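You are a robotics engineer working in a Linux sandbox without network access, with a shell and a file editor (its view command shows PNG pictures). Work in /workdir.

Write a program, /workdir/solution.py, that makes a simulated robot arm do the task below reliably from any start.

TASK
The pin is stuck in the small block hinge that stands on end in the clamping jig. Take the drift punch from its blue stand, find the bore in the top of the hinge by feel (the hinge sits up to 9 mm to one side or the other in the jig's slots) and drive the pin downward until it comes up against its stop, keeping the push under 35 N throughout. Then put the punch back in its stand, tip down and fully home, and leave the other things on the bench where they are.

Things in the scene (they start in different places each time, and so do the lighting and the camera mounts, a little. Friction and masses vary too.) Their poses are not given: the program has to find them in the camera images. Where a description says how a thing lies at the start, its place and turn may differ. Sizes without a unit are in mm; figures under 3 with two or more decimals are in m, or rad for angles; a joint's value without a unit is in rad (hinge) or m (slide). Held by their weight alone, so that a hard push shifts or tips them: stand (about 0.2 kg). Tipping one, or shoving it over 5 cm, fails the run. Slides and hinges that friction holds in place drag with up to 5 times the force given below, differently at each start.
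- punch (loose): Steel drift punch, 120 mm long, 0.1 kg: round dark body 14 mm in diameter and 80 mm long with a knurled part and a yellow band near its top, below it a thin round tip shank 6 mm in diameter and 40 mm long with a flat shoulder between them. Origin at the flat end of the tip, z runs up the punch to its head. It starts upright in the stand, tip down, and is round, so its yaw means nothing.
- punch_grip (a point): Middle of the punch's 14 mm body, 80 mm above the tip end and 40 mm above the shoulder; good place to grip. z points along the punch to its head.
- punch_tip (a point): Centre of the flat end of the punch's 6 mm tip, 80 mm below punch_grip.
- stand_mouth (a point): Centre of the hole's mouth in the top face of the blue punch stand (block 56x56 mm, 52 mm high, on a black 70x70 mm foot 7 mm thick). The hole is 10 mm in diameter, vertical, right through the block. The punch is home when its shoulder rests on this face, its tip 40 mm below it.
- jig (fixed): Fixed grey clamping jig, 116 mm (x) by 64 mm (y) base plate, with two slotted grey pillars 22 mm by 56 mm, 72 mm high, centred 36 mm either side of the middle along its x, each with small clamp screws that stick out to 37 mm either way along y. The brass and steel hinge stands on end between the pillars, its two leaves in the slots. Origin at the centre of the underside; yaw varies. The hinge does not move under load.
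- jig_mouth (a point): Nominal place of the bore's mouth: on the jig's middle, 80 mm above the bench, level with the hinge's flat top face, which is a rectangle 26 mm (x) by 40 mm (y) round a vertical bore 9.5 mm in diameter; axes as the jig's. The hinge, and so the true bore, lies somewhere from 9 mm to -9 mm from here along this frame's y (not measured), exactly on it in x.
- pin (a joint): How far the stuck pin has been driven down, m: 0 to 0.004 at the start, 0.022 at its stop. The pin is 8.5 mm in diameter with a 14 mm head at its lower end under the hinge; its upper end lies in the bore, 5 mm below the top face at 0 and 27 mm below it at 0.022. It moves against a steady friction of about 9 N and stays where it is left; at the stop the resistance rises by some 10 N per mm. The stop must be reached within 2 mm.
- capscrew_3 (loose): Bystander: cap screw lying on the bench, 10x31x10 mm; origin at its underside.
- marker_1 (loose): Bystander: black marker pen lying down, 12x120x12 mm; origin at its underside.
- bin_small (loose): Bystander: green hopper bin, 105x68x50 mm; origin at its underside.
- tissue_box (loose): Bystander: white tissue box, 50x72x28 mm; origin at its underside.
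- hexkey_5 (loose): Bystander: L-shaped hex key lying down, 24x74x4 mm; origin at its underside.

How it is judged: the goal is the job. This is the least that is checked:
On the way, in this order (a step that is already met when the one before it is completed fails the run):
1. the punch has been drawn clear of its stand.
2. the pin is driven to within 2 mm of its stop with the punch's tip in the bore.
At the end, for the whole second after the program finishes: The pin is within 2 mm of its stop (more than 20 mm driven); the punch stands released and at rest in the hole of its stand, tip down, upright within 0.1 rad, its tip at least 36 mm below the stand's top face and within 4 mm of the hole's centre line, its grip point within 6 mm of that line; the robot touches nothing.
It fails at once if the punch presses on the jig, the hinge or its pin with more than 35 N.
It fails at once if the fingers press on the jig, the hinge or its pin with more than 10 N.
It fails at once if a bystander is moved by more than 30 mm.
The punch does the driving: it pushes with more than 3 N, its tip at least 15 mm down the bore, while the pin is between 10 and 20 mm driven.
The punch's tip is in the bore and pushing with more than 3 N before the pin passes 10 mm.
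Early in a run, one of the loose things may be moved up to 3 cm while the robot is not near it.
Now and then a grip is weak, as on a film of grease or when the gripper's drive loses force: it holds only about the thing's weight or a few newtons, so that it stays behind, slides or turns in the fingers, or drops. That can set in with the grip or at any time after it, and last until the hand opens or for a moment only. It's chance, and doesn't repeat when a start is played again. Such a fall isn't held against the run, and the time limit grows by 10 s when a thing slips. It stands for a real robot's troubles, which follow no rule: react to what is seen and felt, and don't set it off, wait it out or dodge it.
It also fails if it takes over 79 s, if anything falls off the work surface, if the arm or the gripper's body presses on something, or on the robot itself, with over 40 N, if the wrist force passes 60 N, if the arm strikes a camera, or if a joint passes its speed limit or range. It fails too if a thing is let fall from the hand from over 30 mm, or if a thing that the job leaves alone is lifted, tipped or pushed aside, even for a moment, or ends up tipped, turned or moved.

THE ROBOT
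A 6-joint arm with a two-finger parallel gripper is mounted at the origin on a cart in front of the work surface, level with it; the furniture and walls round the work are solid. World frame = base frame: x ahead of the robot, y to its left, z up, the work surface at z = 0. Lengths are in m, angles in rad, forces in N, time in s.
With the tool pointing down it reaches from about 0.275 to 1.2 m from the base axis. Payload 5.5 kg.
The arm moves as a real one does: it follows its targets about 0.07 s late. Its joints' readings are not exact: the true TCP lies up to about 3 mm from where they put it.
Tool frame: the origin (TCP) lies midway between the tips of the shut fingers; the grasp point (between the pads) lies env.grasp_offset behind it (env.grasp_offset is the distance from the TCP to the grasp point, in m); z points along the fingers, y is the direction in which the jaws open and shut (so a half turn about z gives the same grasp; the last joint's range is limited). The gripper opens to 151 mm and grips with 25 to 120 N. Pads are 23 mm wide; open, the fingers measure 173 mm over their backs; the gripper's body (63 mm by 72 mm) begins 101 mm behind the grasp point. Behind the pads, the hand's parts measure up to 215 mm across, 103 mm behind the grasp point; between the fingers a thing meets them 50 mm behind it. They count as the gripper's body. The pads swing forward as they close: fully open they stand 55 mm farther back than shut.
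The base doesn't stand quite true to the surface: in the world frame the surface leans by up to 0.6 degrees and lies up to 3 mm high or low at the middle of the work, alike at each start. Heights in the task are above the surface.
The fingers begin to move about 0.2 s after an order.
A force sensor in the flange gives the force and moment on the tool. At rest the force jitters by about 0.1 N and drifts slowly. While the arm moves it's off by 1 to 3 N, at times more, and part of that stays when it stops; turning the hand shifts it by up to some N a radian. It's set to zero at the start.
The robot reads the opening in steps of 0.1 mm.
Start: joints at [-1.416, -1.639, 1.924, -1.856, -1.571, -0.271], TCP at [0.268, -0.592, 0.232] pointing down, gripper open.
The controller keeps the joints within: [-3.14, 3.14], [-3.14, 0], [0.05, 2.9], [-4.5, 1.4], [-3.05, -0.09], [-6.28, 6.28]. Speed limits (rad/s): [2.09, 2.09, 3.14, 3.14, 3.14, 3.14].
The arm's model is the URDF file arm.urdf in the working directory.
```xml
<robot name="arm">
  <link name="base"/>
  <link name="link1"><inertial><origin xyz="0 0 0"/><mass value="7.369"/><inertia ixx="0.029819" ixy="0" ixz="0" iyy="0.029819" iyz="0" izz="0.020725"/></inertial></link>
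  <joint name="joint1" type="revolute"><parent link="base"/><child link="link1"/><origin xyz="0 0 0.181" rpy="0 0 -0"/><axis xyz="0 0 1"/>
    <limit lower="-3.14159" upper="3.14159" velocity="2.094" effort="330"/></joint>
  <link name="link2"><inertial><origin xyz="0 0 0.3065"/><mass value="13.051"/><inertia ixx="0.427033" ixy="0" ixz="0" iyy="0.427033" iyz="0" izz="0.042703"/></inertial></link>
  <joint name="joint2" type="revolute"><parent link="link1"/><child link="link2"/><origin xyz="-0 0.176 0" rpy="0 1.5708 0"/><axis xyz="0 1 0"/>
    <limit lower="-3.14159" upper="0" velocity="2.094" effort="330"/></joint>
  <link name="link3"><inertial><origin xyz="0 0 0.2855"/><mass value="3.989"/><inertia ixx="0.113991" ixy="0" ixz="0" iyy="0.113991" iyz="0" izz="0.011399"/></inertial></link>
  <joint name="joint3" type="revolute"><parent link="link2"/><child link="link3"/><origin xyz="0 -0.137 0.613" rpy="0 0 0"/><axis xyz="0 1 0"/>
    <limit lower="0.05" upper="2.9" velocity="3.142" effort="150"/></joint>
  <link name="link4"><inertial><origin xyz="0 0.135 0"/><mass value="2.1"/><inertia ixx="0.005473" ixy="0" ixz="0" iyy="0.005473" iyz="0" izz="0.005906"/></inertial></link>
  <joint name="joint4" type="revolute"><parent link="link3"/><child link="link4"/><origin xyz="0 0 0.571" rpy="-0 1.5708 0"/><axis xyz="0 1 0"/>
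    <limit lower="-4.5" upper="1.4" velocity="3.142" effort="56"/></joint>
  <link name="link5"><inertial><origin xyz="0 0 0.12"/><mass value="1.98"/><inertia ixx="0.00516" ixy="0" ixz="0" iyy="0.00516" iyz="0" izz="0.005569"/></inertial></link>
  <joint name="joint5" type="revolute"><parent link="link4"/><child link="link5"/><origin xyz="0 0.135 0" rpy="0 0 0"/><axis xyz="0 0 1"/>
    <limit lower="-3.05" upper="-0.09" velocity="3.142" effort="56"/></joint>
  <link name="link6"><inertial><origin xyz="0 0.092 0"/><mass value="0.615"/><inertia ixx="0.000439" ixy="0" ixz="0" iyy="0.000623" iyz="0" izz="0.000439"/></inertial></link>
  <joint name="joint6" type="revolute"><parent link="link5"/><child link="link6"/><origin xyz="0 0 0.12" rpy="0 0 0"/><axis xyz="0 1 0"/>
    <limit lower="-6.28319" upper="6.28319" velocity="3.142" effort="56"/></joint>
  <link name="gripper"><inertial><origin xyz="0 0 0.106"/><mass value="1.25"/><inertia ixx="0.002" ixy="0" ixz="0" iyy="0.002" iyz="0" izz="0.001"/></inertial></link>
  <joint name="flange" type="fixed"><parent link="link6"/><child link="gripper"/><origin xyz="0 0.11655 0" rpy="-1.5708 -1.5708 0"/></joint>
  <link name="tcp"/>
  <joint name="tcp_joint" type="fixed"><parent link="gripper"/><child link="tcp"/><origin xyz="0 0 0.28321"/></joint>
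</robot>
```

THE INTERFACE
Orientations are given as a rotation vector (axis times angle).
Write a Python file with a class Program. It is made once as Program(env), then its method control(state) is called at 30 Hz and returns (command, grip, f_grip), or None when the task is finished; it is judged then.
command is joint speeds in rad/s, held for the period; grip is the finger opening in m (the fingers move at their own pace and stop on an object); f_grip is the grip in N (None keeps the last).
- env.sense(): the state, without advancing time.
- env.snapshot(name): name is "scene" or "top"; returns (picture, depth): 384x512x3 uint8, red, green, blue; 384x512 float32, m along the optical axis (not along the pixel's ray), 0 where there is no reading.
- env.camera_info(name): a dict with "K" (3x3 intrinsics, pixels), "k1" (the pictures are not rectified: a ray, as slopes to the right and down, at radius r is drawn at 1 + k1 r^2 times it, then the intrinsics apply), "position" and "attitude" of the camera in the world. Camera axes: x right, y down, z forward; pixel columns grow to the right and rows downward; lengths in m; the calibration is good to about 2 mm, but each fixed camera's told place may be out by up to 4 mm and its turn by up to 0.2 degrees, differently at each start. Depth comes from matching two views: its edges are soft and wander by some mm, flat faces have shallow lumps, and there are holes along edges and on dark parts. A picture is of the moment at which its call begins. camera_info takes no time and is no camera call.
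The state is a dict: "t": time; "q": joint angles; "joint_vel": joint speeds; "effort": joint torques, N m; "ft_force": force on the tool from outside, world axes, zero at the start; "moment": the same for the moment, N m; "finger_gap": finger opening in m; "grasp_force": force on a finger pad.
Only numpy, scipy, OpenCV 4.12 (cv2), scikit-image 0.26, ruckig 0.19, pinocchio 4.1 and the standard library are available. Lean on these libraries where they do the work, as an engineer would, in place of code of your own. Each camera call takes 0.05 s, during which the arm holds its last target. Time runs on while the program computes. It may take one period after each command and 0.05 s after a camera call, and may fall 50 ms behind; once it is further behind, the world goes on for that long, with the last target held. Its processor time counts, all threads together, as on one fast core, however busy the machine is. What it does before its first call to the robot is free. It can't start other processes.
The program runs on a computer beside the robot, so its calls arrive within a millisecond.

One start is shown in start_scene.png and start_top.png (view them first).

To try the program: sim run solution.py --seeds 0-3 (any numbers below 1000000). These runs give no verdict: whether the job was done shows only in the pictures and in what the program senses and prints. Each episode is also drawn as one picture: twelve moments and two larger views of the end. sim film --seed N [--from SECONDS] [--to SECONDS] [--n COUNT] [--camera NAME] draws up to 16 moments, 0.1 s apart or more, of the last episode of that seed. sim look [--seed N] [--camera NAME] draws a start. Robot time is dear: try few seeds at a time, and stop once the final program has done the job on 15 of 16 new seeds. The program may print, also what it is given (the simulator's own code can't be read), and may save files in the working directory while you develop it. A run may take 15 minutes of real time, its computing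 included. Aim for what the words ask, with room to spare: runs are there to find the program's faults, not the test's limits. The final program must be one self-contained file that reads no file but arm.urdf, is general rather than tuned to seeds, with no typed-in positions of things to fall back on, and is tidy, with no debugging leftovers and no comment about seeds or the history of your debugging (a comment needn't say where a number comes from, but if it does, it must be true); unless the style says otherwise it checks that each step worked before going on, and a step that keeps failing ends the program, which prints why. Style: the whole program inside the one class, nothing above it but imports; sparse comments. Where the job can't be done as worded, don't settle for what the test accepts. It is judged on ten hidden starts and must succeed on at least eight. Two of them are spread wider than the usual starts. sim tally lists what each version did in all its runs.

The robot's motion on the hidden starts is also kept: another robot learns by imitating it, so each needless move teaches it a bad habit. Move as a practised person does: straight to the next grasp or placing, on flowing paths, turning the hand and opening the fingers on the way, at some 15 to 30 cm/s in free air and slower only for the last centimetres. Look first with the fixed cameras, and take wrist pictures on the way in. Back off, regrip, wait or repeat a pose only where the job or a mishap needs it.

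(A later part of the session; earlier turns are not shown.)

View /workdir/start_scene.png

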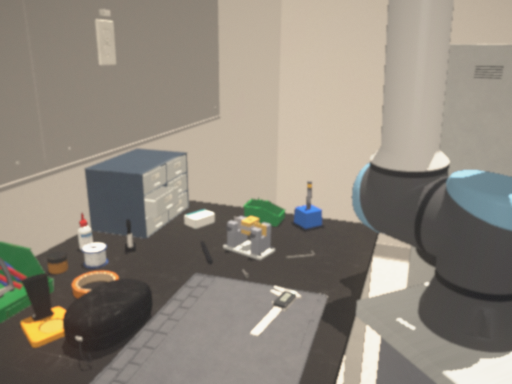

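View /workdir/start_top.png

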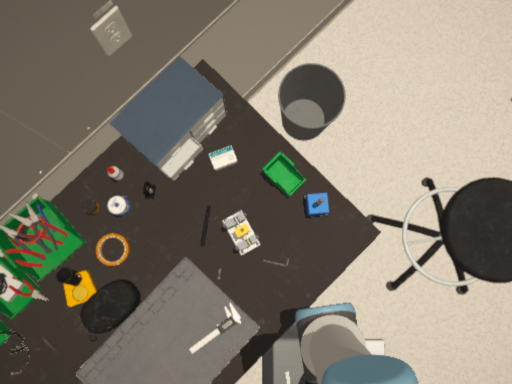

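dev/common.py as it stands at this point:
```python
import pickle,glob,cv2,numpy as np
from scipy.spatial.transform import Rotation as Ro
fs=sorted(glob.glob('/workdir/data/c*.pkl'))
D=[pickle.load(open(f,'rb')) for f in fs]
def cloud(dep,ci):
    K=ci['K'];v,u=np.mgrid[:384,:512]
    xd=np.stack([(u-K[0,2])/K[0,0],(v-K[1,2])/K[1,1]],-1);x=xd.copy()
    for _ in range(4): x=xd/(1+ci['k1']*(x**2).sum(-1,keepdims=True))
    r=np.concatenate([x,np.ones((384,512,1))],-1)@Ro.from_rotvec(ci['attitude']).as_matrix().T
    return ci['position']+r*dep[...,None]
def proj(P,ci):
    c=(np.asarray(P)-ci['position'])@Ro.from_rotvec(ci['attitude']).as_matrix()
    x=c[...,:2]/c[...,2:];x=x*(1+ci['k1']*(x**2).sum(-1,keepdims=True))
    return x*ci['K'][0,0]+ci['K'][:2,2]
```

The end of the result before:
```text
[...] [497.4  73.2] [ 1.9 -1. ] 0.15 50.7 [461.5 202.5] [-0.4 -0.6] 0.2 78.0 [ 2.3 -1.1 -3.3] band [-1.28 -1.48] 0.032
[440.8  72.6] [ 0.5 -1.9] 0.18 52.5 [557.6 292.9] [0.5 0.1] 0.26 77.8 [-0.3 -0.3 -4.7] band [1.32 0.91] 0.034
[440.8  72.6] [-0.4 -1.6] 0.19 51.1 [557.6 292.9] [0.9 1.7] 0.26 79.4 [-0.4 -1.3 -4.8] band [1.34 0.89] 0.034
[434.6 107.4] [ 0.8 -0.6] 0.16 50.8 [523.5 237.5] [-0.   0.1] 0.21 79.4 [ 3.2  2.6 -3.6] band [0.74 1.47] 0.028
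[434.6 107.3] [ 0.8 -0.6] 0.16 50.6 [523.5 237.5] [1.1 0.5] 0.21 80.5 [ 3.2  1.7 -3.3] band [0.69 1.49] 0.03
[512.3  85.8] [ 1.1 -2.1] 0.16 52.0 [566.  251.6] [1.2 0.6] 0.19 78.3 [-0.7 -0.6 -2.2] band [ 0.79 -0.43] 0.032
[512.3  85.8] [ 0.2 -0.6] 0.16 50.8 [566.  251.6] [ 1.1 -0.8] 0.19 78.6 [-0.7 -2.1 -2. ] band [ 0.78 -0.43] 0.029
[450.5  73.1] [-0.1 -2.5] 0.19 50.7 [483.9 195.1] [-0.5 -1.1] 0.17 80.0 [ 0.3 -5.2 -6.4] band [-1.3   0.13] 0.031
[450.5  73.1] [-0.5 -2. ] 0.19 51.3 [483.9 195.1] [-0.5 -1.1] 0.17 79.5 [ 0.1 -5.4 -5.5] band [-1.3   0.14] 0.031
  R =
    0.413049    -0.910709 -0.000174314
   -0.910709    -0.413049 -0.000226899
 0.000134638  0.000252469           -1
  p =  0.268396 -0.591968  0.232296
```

```bash
cd /workdir; cat > dev/base.py <<'E'
import cv2
import numpy as np
import pinocchio as pin
from ruckig import InputParameter, Ruckig, Trajectory
from scipy.optimize import least_squares
from scipy.special import expit
import pickle, time

class Program:
    DT = 1 / 30
    def __init__(self, env):
        self.env = env
        self.model = pin.buildModelFromUrdf("arm.urdf")
        self.data = self.model.createData()
        self.frame = self.model.getFrameId("tcp")
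        self.legs = []
        self.clock = 0.0
        self.grip, self.f_grip = 0.151, 60.0
        self.script = None
        self.log=[]; self.pics=[]

    def control(self, state):
        self.state = state
        if self.script is None:
            self.q = np.array(state["q"])
            T = self.fk(self.q)
            self.goal = np.r_[T.translation, 0, 0, np.arctan2(T.rotation[1, 0], T.rotation[0, 0])]
            self.script = self.job()
        try:
            next(self.script)
        except StopIteration:
            pickle.dump((self.log,self.pics),open('/workdir/data/x.pkl','wb'))
            return None
        self.clock += self.DT
        self.log.append(dict(state,ref=self.reference(),tcp=self.fk(state['q']).translation.copy(),qr=self.q.copy()))
        return self.joint_speeds(self.reference()), self.grip, self.f_grip

    def fk(self, q):
        pin.framesForwardKinematics(self.model, self.data, q)
        return self.data.oMf[self.frame].copy()

    @staticmethod
    def rotation(pose):
        return pin.exp3(np.r_[pose[3:5], 0.0]) @ pin.rpy.rpyToMatrix(np.pi, 0.0, pose[5])

    def joint_speeds(self, pose):
        q, R = self.q.copy(), self.rotation(pose)
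        for _ in range(3):
            T = self.fk(q)
            J = pin.computeFrameJacobian(self.model, self.data, q, self.frame, pin.LOCAL_WORLD_ALIGNED)
            error = np.r_[pose[:3] - T.translation, pin.log3(R @ T.rotation.T)]
            q += np.linalg.solve(J.T @ J + 1e-6 * np.eye(6), J.T @ error)
        speeds = (q - self.q) / self.DT
        speeds /= max(1.0, np.max(np.abs(speeds) / (0.7 * self.model.velocityLimit)))
        self.q = self.q + speeds * self.DT
        return speeds

    def head_for(self, pose, speed=0.3, accel=0.8):
        delta = pose - self.goal
        length = max(np.linalg.norm(delta[:3]), 0.25 * np.linalg.norm(delta[3:]), 1e-6)
        inp, profile = InputParameter(1), Trajectory(1)
        inp.current_position, inp.target_position = [length], [0.0]
        inp.max_velocity, inp.max_acceleration, inp.max_jerk = [speed], [accel], [8 * accel]
        Ruckig(1).calculate(inp, profile)
        self.legs.append((self.clock, delta / length, profile))
        self.goal = pose.copy()

    def reference(self):
        self.legs = [leg for leg in self.legs if self.clock - leg[0] < leg[2].duration]
        return self.goal - sum(way * profile.at_time(self.clock - t0)[0][0] for t0, way, profile in self.legs)

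    def move(self, pose, speed=0.3, blend=0.0):
        self.head_for(pose, speed)
        while np.linalg.norm((self.goal - self.reference()) * [1, 1, 1, .25, .25, .25]) > blend:
            yield
    def wait(self, s):
        for _ in range(round(s/self.DT)): yield
    def snap(self):
        self.pics.append({'st':self.state,'T':self.fk(self.state['q']).homogeneous,**{n:(self.env.snapshot(n),self.env.camera_info(n)) for n in('top','scene')}})
    def job(self):
        S=np.array([.5142,.0361]);B=np.array([.4998,.3096]);yaw=self.goal[5]+.52
        P=lambda xy,z:np.r_[xy,z,0,0,yaw]
        self.snap()
        self.grip=.05
        yield from self.move(P(S,.2),blend=.04)
        yield from self.move(P(S,.15)); yield from self.wait(.3); self.snap()
        yield from self.move(P(S,.074),.15); yield from self.wait(.3); self.snap()
        self.grip=0
        yield from self.wait(1.2); self.snap()
        yield from self.move(P(S,.18),.2); yield from self.wait(.4); self.snap()
        yield from self.move(P(B,.18),blend=.02)
        yield from self.move(P(B,.15)); yield from self.wait(.4); self.snap()
        f0=self.state['ft_force'][2]
        while self.state['ft_force'][2]-f0<20 and self.goal[2]>.108:
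            self.goal[2]-=.008*self.DT; yield
        yield from self.wait(.5); self.snap()
        yield from self.move(P(B,.18),.1); yield from self.wait(.4)
E
sim run dev/base.py --seeds 0; ls pics
```

```text
seed 0: ran (14.03 s)
  peaks (forces smoothed over 0.04 s; joint_speed as a share of its limit): {'wrist_N': 21.68, 'joint_speed': 0.32}
seed 0 drawn, picture: /workdir/pics/film_13_0.png
1 run
all_scene.png
all_top.png
film_13_0.png
h.png
look_1.png
z0.png
z1.png
```

```bash
cd /workdir; cp data/x.pkl data/x0.pkl; cat > dev/v3.py <<'E'
from common import *
log,pics=pickle.load(open('data/x.pkl','rb'))
for l in log[::3]: print(round(l['t'],2),(l['ref'][:3]*1000).round(1),((l['tcp']-l['ref'][:3])*1000).round(2),l['ft_force'].round(1),l['moment'].round(2),round(l['finger_gap']*1000,1),round(l['grasp_force'],1))
rows=[]
for cam in('top','scene'):
    r=[]
    for p in pics[1:]:
        (im,dep),ci=p[cam];u,v=proj(p['T'][:3,3],ci).astype(int)
        r.append(cv2.resize(im[v-60:v+60,u-40:u+40,::-1],None,fx=4,fy=4,interpolation=0))
    rows.append(np.hstack(r))
cv2.imwrite('pics/a.png',np.vstack(rows))
E
python dev/v3.py
```

View /workdir/pics/film_13_0.png

View /workdir/pics/a.png

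```text
0.0 [ 268.5 -591.9  232. ] [-0.01 -0.04  0.  ] [0. 0. 0.] [-0. -0.  0.] 150.8 0.0
0.2 [ 269.4 -589.6  231.9] [-0.83 -2.2   0.11] [-0.6 -0.4 -0.2] [-0.07  0.03  0.01] 150.8 0.0
0.3 [ 272.9 -580.6  231.4] [-3.36 -8.56  0.41] [-1.2 -2.   0.3] [-0.26  0.09 -0.01] 150.8 0.0
0.4 [ 279.3 -564.2  230.6] [ -6.24 -15.77   0.66] [-1.3 -1.7  0.6] [-0.26  0.1  -0.  ] 140.8 0.0
0.5 [ 288.6 -540.5  229.4] [ -8.96 -22.88   1.09] [-0.9 -1.7  0.3] [-0.26  0.11  0.  ] 126.9 0.0
0.6 [ 299.4 -512.9  228. ] [-10.45 -26.74   1.31] [-1.5 -1.3 -0.1] [-0.15  0.07 -0.  ] 109.7 0.0
0.7 [ 310.3 -485.   226.6] [-10.56 -27.11   1.37] [-1.7 -0.3 -0.3] [-0.02  0.05 -0.  ] 89.6 0.0
0.8 [ 321.2 -457.1  225.1] [-10.51 -27.04   1.4 ] [-1.4  0.2 -0.8] [-0.01  0.03 -0.  ] 72.5 0.0
0.9 [ 332.2 -429.2  223.7] [-10.5  -27.02   1.41] [-1.4 -0.6 -0.7] [-0.01  0.04  0.01] 56.5 0.0
1.0 [ 343.1 -401.3  222.3] [-10.49 -27.01   1.41] [-1.1  0.1 -0.9] [-0.    0.05  0.01] 50.1 0.0
1.1 [ 354.  -373.4  220.9] [-10.49 -27.02   1.42] [-1.2 -0.1 -0.5] [-0.    0.04  0.01] 50.0 0.0
1.2 [ 364.9 -345.5  219.4] [-10.48 -27.02   1.41] [-0.5  0.9 -0.7] [-0.01  0.05 -0.  ] 50.0 0.0
1.3 [ 375.8 -317.6  218. ] [-10.48 -27.02   1.41] [-2.8 -0.3 -0.3] [-0.    0.07  0.01] 50.0 0.0
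1.4 [ 386.8 -289.7  216.6] [-10.48 -27.02   1.41] [-1.7  1.5 -0.7] [0.01 0.08 0.01] 50.0 0.0
1.5 [ 397.7 -261.7  215.2] [-10.47 -27.04   1.44] [-1.7  1.1 -0.3] [0.01 0.08 0.01] 50.0 0.0
1.6 [ 408.6 -233.8  213.8] [-10.48 -27.03   1.41] [-1.9  1.1 -0.2] [0.01 0.08 0.01] 50.0 0.0
1.7 [ 419.5 -205.9  212.3] [-10.47 -27.04   1.42] [-2.4 -0.3 -0.3] [-0.02  0.09  0.  ] 50.0 0.0
1.8 [ 430.4 -178.   210.9] [-10.47 -27.04   1.41] [-2.9  0.1 -0.4] [-0.02  0.08  0.01] 50.0 0.0
1.9 [ 441.3 -150.1  209.5] [-10.47 -27.04   1.42] [-1.9 -0.5 -0.1] [-0.02  0.08  0.  ] 50.0 0.0
2.0 [ 452.3 -122.2  208.1] [-10.47 -27.05   1.38] [-2.8 -0.3 -0.2] [-0.01  0.11  0.01] 50.0 0.0
2.1 [463.2 -94.3 206.6] [-10.47 -27.05   1.41] [-3.2 -0.2  0.4] [-0.01  0.11  0.01] 50.0 0.0
2.2 [474.1 -66.4 205.2] [-10.48 -27.05   1.42] [-4.3 -0.3 -0. ] [0.   0.11 0.01] 50.0 0.0
2.3 [485.  -38.5 203.8] [-10.48 -27.05   1.43] [-3.3  0.9  0.5] [-0.01  0.11  0.02] 50.0 0.0
2.4 [495.7 -11.2 202.4] [-10.27 -26.5    1.41] [-3.1 -0.1 -0.9] [0.   0.1  0.01] 50.0 0.0
2.5 [504.6  11.5 201.2] [ -8.55 -22.05   1.22] [-3.3  0.6 -0.7] [0.16 0.03 0.03] 50.0 0.0
2.6 [510.5  26.7 198. ] [ -5.82 -14.94   3.19] [-3.2  0.6 -0.1] [0.25 0.02 0.02] 50.0 0.0
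2.7 [513.6  34.5 187.9] [-2.8  -7.73  9.7 ] [-3.1  1.6  0.5] [0.24 0.02 0.02] 50.0 0.0
2.8 [514.2  36.1 173. ] [-0.39 -1.71 14.62] [-2.4  0.9  0.3] [0.21 0.04 0.02] 50.0 0.0
2.9 [514.2  36.1 158.9] [ 0.16  0.04 13.8 ] [-2.7 -0.3  0.3] [0.04 0.09 0.03] 50.0 0.0
3.0 [514.2  36.1 151.3] [-0.16  0.12  7.38] [-3.7 -1.1 -1.1] [-0.01  0.11  0.02] 50.0 0.0
3.1 [514.2  36.1 150. ] [-0.37  0.11  1.18] [-2.8  0.4 -1.2] [-0.01  0.11  0.02] 50.0 0.0
3.2 [514.2  36.1 150. ] [-0.24  0.06 -0.25] [-3.3 -0.6 -0.2] [-0.02  0.1   0.02] 50.0 0.0
3.3 [514.2  36.1 150. ] [-0.04  0.01 -0.07] [-3.2 -0.3  0. ] [-0.02  0.11  0.02] 50.0 0.0
3.4 [514.2  36.1 150. ] [-0.    0.   -0.01] [-3.3 -0.4  0.1] [-0.02  0.11  0.02] 50.0 0.0
3.6 [514.2  36.1 149.7] [0.   0.   0.32] [-3.5 -0.3  0. ] [-0.02  0.11  0.02] 50.0 0.0
3.7 [514.2  36.1 145.1] [ 0.09 -0.02  4.37] [-3.5 -0.3  0.8] [-0.01  0.13  0.01] 50.0 0.0
3.8 [514.2  36.1 133.3] [ 0.36 -0.09 11.45] [-3.3 -0.5  1.9] [-0.02  0.12  0.01] 50.0 0.0
3.9 [514.2  36.1 118.4] [ 0.34 -0.08 14.62] [-3.2 -0.6  0. ] [-0.    0.12  0.02] 50.0 0.0
4.0 [514.2  36.1 103.4] [ 0.13 -0.03 14.65] [-4.3  0.7  0. ] [0.01 0.13 0.03] 50.0 0.0
4.1 [514.2  36.1  88.7] [ 5.000e-02 -1.000e-02  1.432e+01] [-3.3 -0.6  0.1] [-0.01  0.12  0.02] 50.0 0.0
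4.2 [514.2  36.1  77.8] [-5.00e-02  1.00e-02  1.06e+01] [-3.  -0.4  0.1] [0.   0.11 0.02] 50.0 0.0
4.3 [514.2  36.1  74.2] [-0.29  0.07  3.52] [-3.1 -0.2 -1.5] [0.   0.11 0.02] 50.0 0.0
4.4 [514.2  36.1  74. ] [-0.38  0.09 -0.05] [-4.1 -0.1 -0.9] [-0.    0.14  0.03] 50.0 0.0
4.5 [514.2  36.1  74. ] [-0.12  0.03 -0.15] [-3.5 -0.2 -0.2] [-0.02  0.13  0.02] 50.0 0.0
4.6 [514.2  36.1  74. ] [-0.01  0.   -0.03] [-3.6 -0.1 -0.2] [-0.01  0.12  0.02] 50.0 0.0
4.7 [514.2  36.1  74. ] [ 0.  0. -0.] [-3.9  0.  -0.1] [-0.02  0.13  0.02] 50.0 0.0
4.9 [514.2  36.1  74. ] [ 0. -0.  0.] [-3.7 -0.1 -0.3] [-0.01  0.12  0.02] 50.0 0.0
5.0 [514.2  36.1  74. ] [ 0. -0.  0.] [-3.9 -0.1 -0.1] [-0.01  0.12  0.03] 50.0 0.0
5.1 [514.2  36.1  74. ] [ 0. -0.  0.] [-3.7 -0.3 -0.4] [-0.02  0.12  0.02] 35.7 0.0
5.2 [514.2  36.1  74. ] [ 0. -0.  0.] [-3.9 -0.2 -0.5] [-0.01  0.12  0.02] 19.7 0.0
5.3 [514.2  36.1  74. ] [ 0.4  -0.12  0.41] [-5.4  0.2  6.4] [0.15 0.95 0.02] 11.0 59.3
5.4 [514.2  36.1  74. ] [ 0.38 -0.11  0.41] [-5.4  0.2  6.6] [0.11 0.85 0.03] 11.0 59.3
5.5 [514.2  36.1  74. ] [ 0.37 -0.11  0.41] [-5.5 -0.   6.5] [0.12 0.85 0.02] 11.0 59.3
5.6 [514.2  36.1  74. ] [ 0.37 -0.11  0.41] [-5.4 -0.3  6.5] [0.12 0.84 0.02] 11.0 59.3
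5.7 [514.2  36.1  74. ] [ 0.37 -0.11  0.41] [-5.5  0.2  6.7] [0.11 0.85 0.03] 11.0 59.3
5.8 [514.2  36.1  74. ] [ 0.37 -0.11  0.41] [-5.4  0.1  6.6] [0.11 0.85 0.03] 11.0 59.3
5.9 [514.2  36.1  74. ] [ 0.37 -0.11  0.41] [-5.3  0.1  6.8] [0.12 0.84 0.02] 11.0 59.3
6.0 [514.2  36.1  74. ] [ 0.37 -0.11  0.37] [-5.   0.   6.8] [0.11 0.85 0.02] 11.0 59.3
6.2 [514.2  36.1  76.5] [ 0.3  -0.09 -2.02] [-3.8 -0.1  2.4] [0.02 0.3  0.02] 10.9 59.5
6.3 [514.2  36.1  86.2] [-0.31  0.07 -9.34] [-3.9 -0.4 -2.6] [-0.    0.12  0.02] 10.9 59.7
6.4 [514.2  36.1 103.2] [ -0.51   0.12 -16.73] [-3.6 -0.3 -3.1] [-0.02  0.11  0.02] 10.9 59.7
6.5 [514.2  36.1 123.2] [ -0.37   0.09 -19.63] [-4.6 -0.5 -2.1] [-0.03  0.13  0.01] 10.9 59.7
6.6 [514.2  36.1 143.2] [ -0.1    0.03 -19.56] [-3.7 -0.9 -1.3] [-0.04  0.1   0.02] 10.9 59.7
6.7 [514.2  36.1 162. ] [-1.000e-02  1.000e-02 -1.829e+01] [-2.  -0.  -0.6] [-0.01  0.11  0.02] 10.9 59.7
6.8 [514.2  36.1 174.7] [  0.15  -0.03 -12.39] [-4.  -0.2 -0.3] [-0.01  0.14  0.02] 10.9 59.7
6.9 [514.2  36.1 179.6] [ 0.35 -0.09 -4.62] [-3.9 -0.3  2. ] [-0.01  0.12  0.02] 10.9 59.7
7.0 [514.2  36.1 180. ] [ 0.33 -0.08 -0.16] [-3.7  0.2 -0.4] [-0.02  0.13  0.02] 10.9 59.7
7.1 [514.2  36.1 180. ] [ 0.11 -0.03  0.15] [-3.7  0.1 -1.3] [-0.02  0.13  0.02] 10.9 59.7
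7.2 [514.2  36.1 180. ] [-0.04  0.01 -0.03] [-3.6  0.2 -1.3] [-0.01  0.11  0.02] 10.9 59.7
7.3 [514.2  36.1 180. ] [-0.06  0.02 -0.06] [-3.5  0.1 -1.3] [-0.01  0.12  0.03] 10.9 59.7
7.4 [514.2  36.1 180. ] [-0.06  0.02 -0.06] [-3.5 -0.1 -1.2] [-0.02  0.11  0.03] 10.9 59.7
7.6 [514.1  37.2 180. ] [-0.   -1.03 -0.07] [-3.6 -0.3 -1.3] [-0.05  0.12  0.02] 10.9 59.7
7.7 [513.8  44.2 180. ] [ 0.31 -6.61 -0.07] [-3.4 -1.3 -1.4] [-0.26  0.1   0.01] 10.9 59.7
7.8 [513.   59.2 180. ] [  0.75 -14.33  -0.07] [-3.1 -1.6 -0.8] [-0.34  0.1   0.02] 10.9 59.7
7.9 [511.8  82.1 180. ] [  1.19 -22.11  -0.07] [-3.3 -1.2 -0.4] [-0.34  0.09  0.01] 10.9 59.7
8.0 [510.3 111.  180. ] [  1.53 -27.89  -0.05] [-4.2 -1.8 -0.7] [-0.25  0.11  0.01] 10.9 59.7
8.1 [508.7 141.  180. ] [  1.6  -29.11  -0.06] [-3.2 -0.3 -0.4] [-0.06  0.11  0.02] 10.9 59.7
8.2 [507.1 170.9 180. ] [  1.57 -29.06  -0.03] [-4.4  0.  -0.4] [-0.03  0.11  0.01] 10.9 59.7
8.3 [505.5 200.9 180. ] [ 1.560e+00 -2.902e+01 -2.000e-02] [-2.8 -0.8 -0.8] [-0.02  0.11  0.02] 10.9 59.7
8.4 [503.9 230.8 180. ] [ 1.550e+00 -2.901e+01 -2.000e-02] [-3.6 -0.7  0. ] [-0.01  0.11  0.03] 10.9 59.7
8.5 [502.4 260.1 180. ] [ 1.510e+00 -2.832e+01 -2.000e-02] [-3.3  0.2 -0.9] [0.01 0.11 0.02] 10.9 59.7
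8.6 [501.1 284.  180. ] [ 1.230e+00 -2.334e+01 -2.000e-02] [-3.  -0.2 -1.5] [0.17 0.11 0.01] 10.9 59.7
8.7 [500.3 300.  179.7] [  0.78 -15.7    0.28] [-3.6  0.7 -0.4] [0.29 0.12 0.02] 10.9 59.7
8.8 [499.9 308.1 175.2] [ 0.41 -7.88  4.29] [-3.1  1.5 -0.3] [0.28 0.14 0.02] 10.9 59.7
8.9 [499.8 309.6 164.9] [ 0.31 -1.5   9.94] [-3.6  0.5  0.2] [0.23 0.12 0.02] 10.9 59.7
9.0 [499.8 309.6 154.7] [ 0.11  0.14 10.03] [-3.8 -0.5  0.1] [0.02 0.12 0.02] 10.9 59.7
9.1 [499.8 309.6 150.3] [-0.22  0.01  4.3 ] [-3.8 -0.1 -2. ] [-0.01  0.1   0.03] 10.9 59.7
9.2 [499.8 309.6 150. ] [-0.41 -0.1   0.02] [-3.3 -0.4 -1.3] [-0.01  0.1   0.02] 10.9 59.7
9.3 [499.8 309.6 150. ] [-0.19 -0.05 -0.25] [-3.4 -0.2 -0.2] [-0.01  0.09  0.03] 10.9 59.7
9.4 [499.8 309.6 150. ] [-0.07 -0.02 -0.1 ] [-3.2 -0.1 -0.3] [-0.01  0.1   0.01] 10.9 59.7
9.5 [499.8 309.6 150. ] [-0.06 -0.02 -0.07] [-3.5 -0.1 -0.5] [-0.02  0.1   0.02] 10.9 59.7
9.6 [499.8 309.6 149.7] [-0.06 -0.02  0.2 ] [-3.3 -0.1 -0.3] [-0.01  0.1   0.02] 10.9 59.7
9.8 [499.8 309.6 148.9] [-0.02 -0.    0.73] [-3.3  0.  -0.3] [-0.01  0.09  0.01] 10.9 59.7
9.9 [499.8 309.6 148.1] [-0.05 -0.01  0.73] [-3.6 -0.  -0.2] [-0.01  0.1   0.02] 10.9 59.7
10.0 [499.8 309.6 147.3] [-0.06 -0.01  0.71] [-3.4 -0.4 -0.2] [-0.03  0.1   0.02] 10.9 59.7
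10.1 [499.8 309.6 146.5] [-0.06 -0.01  0.71] [-3.5 -0.2  0. ] [-0.01  0.1   0.02] 10.9 59.7
10.2 [499.8 309.6 145.7] [-0.06 -0.01  0.71] [-3.4 -0.1 -0.3] [-0.02  0.1   0.02] 10.9 59.7
10.3 [499.8 309.6 144.9] [-0.06 -0.02  0.71] [-3.2 -0.5 -0.1] [-0.01  0.1   0.01] 10.9 59.7
10.4 [499.8 309.6 144.1] [-0.06 -0.02  0.71] [-3.5 -0.  -0.3] [-0.02  0.1   0.02] 10.9 59.7
10.5 [499.8 309.6 143.3] [-0.06 -0.01  0.71] [-3.3  0.1 -0.2] [-0.01  0.1   0.02] 10.9 59.7
10.6 [499.8 309.6 142.5] [-0.06 -0.01  0.71] [-3.1  0.  -0. ] [-0.    0.09  0.02] 10.9 59.7
10.7 [499.8 309.6 141.7] [-0.06 -0.02  0.71] [-3.  -0.1 -0.1] [-0.01  0.1   0.02] 10.9 59.7
10.8 [499.8 309.6 140.9] [-0.06 -0.02  0.71] [-3.6 -0.2 -0.3] [-0.01  0.1   0.02] 10.9 59.7
10.9 [499.8 309.6 140.1] [0.16 0.01 0.96] [-4.7 -0.7  7.7] [-0.35  0.74  0.03] 10.9 60.6
11.0 [499.8 309.6 139.3] [0.59 0.12 1.51] [-5.8 -1.2 14.2] [-0.54  1.35  0.04] 10.9 61.6
11.1 [499.8 309.6 139.1] [1.   0.2  1.54] [-8.1 -2.8 22.2] [-1.01  2.28  0.05] 10.9 62.7
11.2 [499.8 309.6 139.1] [1.25 0.34 1.57] [-6.5 -0.9 20. ] [-0.28  1.48  0.04] 10.9 62.5
11.3 [499.8 309.6 139.1] [1.3  0.37 1.61] [-6.5 -0.9 19.9] [-0.25  1.45  0.03] 10.9 62.5
11.4 [499.8 309.6 139.1] [1.31 0.38 1.62] [-6.7 -1.  20.1] [-0.26  1.45  0.04] 10.9 62.5
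11.5 [499.8 309.6 139.1] [1.31 0.38 1.62] [-6.7 -0.8 19.7] [-0.25  1.44  0.04] 10.9 62.5
11.7 [499.8 309.6 139.4] [1.3  0.38 1.3 ] [-6.6 -0.9 19.5] [-0.25  1.44  0.04] 10.9 62.5
11.8 [499.8 309.6 143.9] [ 1.03  0.32 -2.88] [-4.2  0.3  8.5] [0.18 0.54 0.03] 10.9 61.0
11.9 [499.8 309.6 153.2] [-0.23 -0.06 -9.03] [-2.8 -0.5 -2.7] [-0.03  0.13  0.01] 10.9 59.9
12.0 [499.8 309.6 163.2] [-0.21 -0.06 -9.94] [-3.2 -0.7 -1.8] [-0.03  0.1   0.03] 10.9 59.9
12.1 [499.8 309.6 173. ] [-0.07 -0.02 -9.59] [-3.5 -0.2 -1.5] [-0.02  0.11  0.02] 10.9 59.9
12.2 [499.8 309.6 179.2] [ 0.02  0.01 -6.02] [-3.3 -0.4 -0. ] [-0.02  0.13  0.02] 10.9 59.9
12.3 [499.8 309.6 180. ] [ 0.24  0.08 -0.78] [-3.9  0.4 -0.3] [-0.01  0.11  0.03] 10.9 59.9
12.4 [499.8 309.6 180. ] [0.16 0.05 0.18] [-4.   0.4 -0.7] [0.01 0.12 0.03] 10.9 59.9
12.5 [499.8 309.6 180. ] [-0.03 -0.01 -0.01] [-3.4  0.3 -0.8] [-0.    0.11  0.02] 10.9 59.9
12.6 [499.8 309.6 180. ] [-0.06 -0.01 -0.06] [-3.2  0.2 -0.9] [-0.01  0.1   0.02] 10.9 59.9
12.7 [499.8 309.6 180. ] [-0.06 -0.01 -0.07] [-3.3  0.4 -1. ] [0.   0.11 0.02] 10.9 59.9
```

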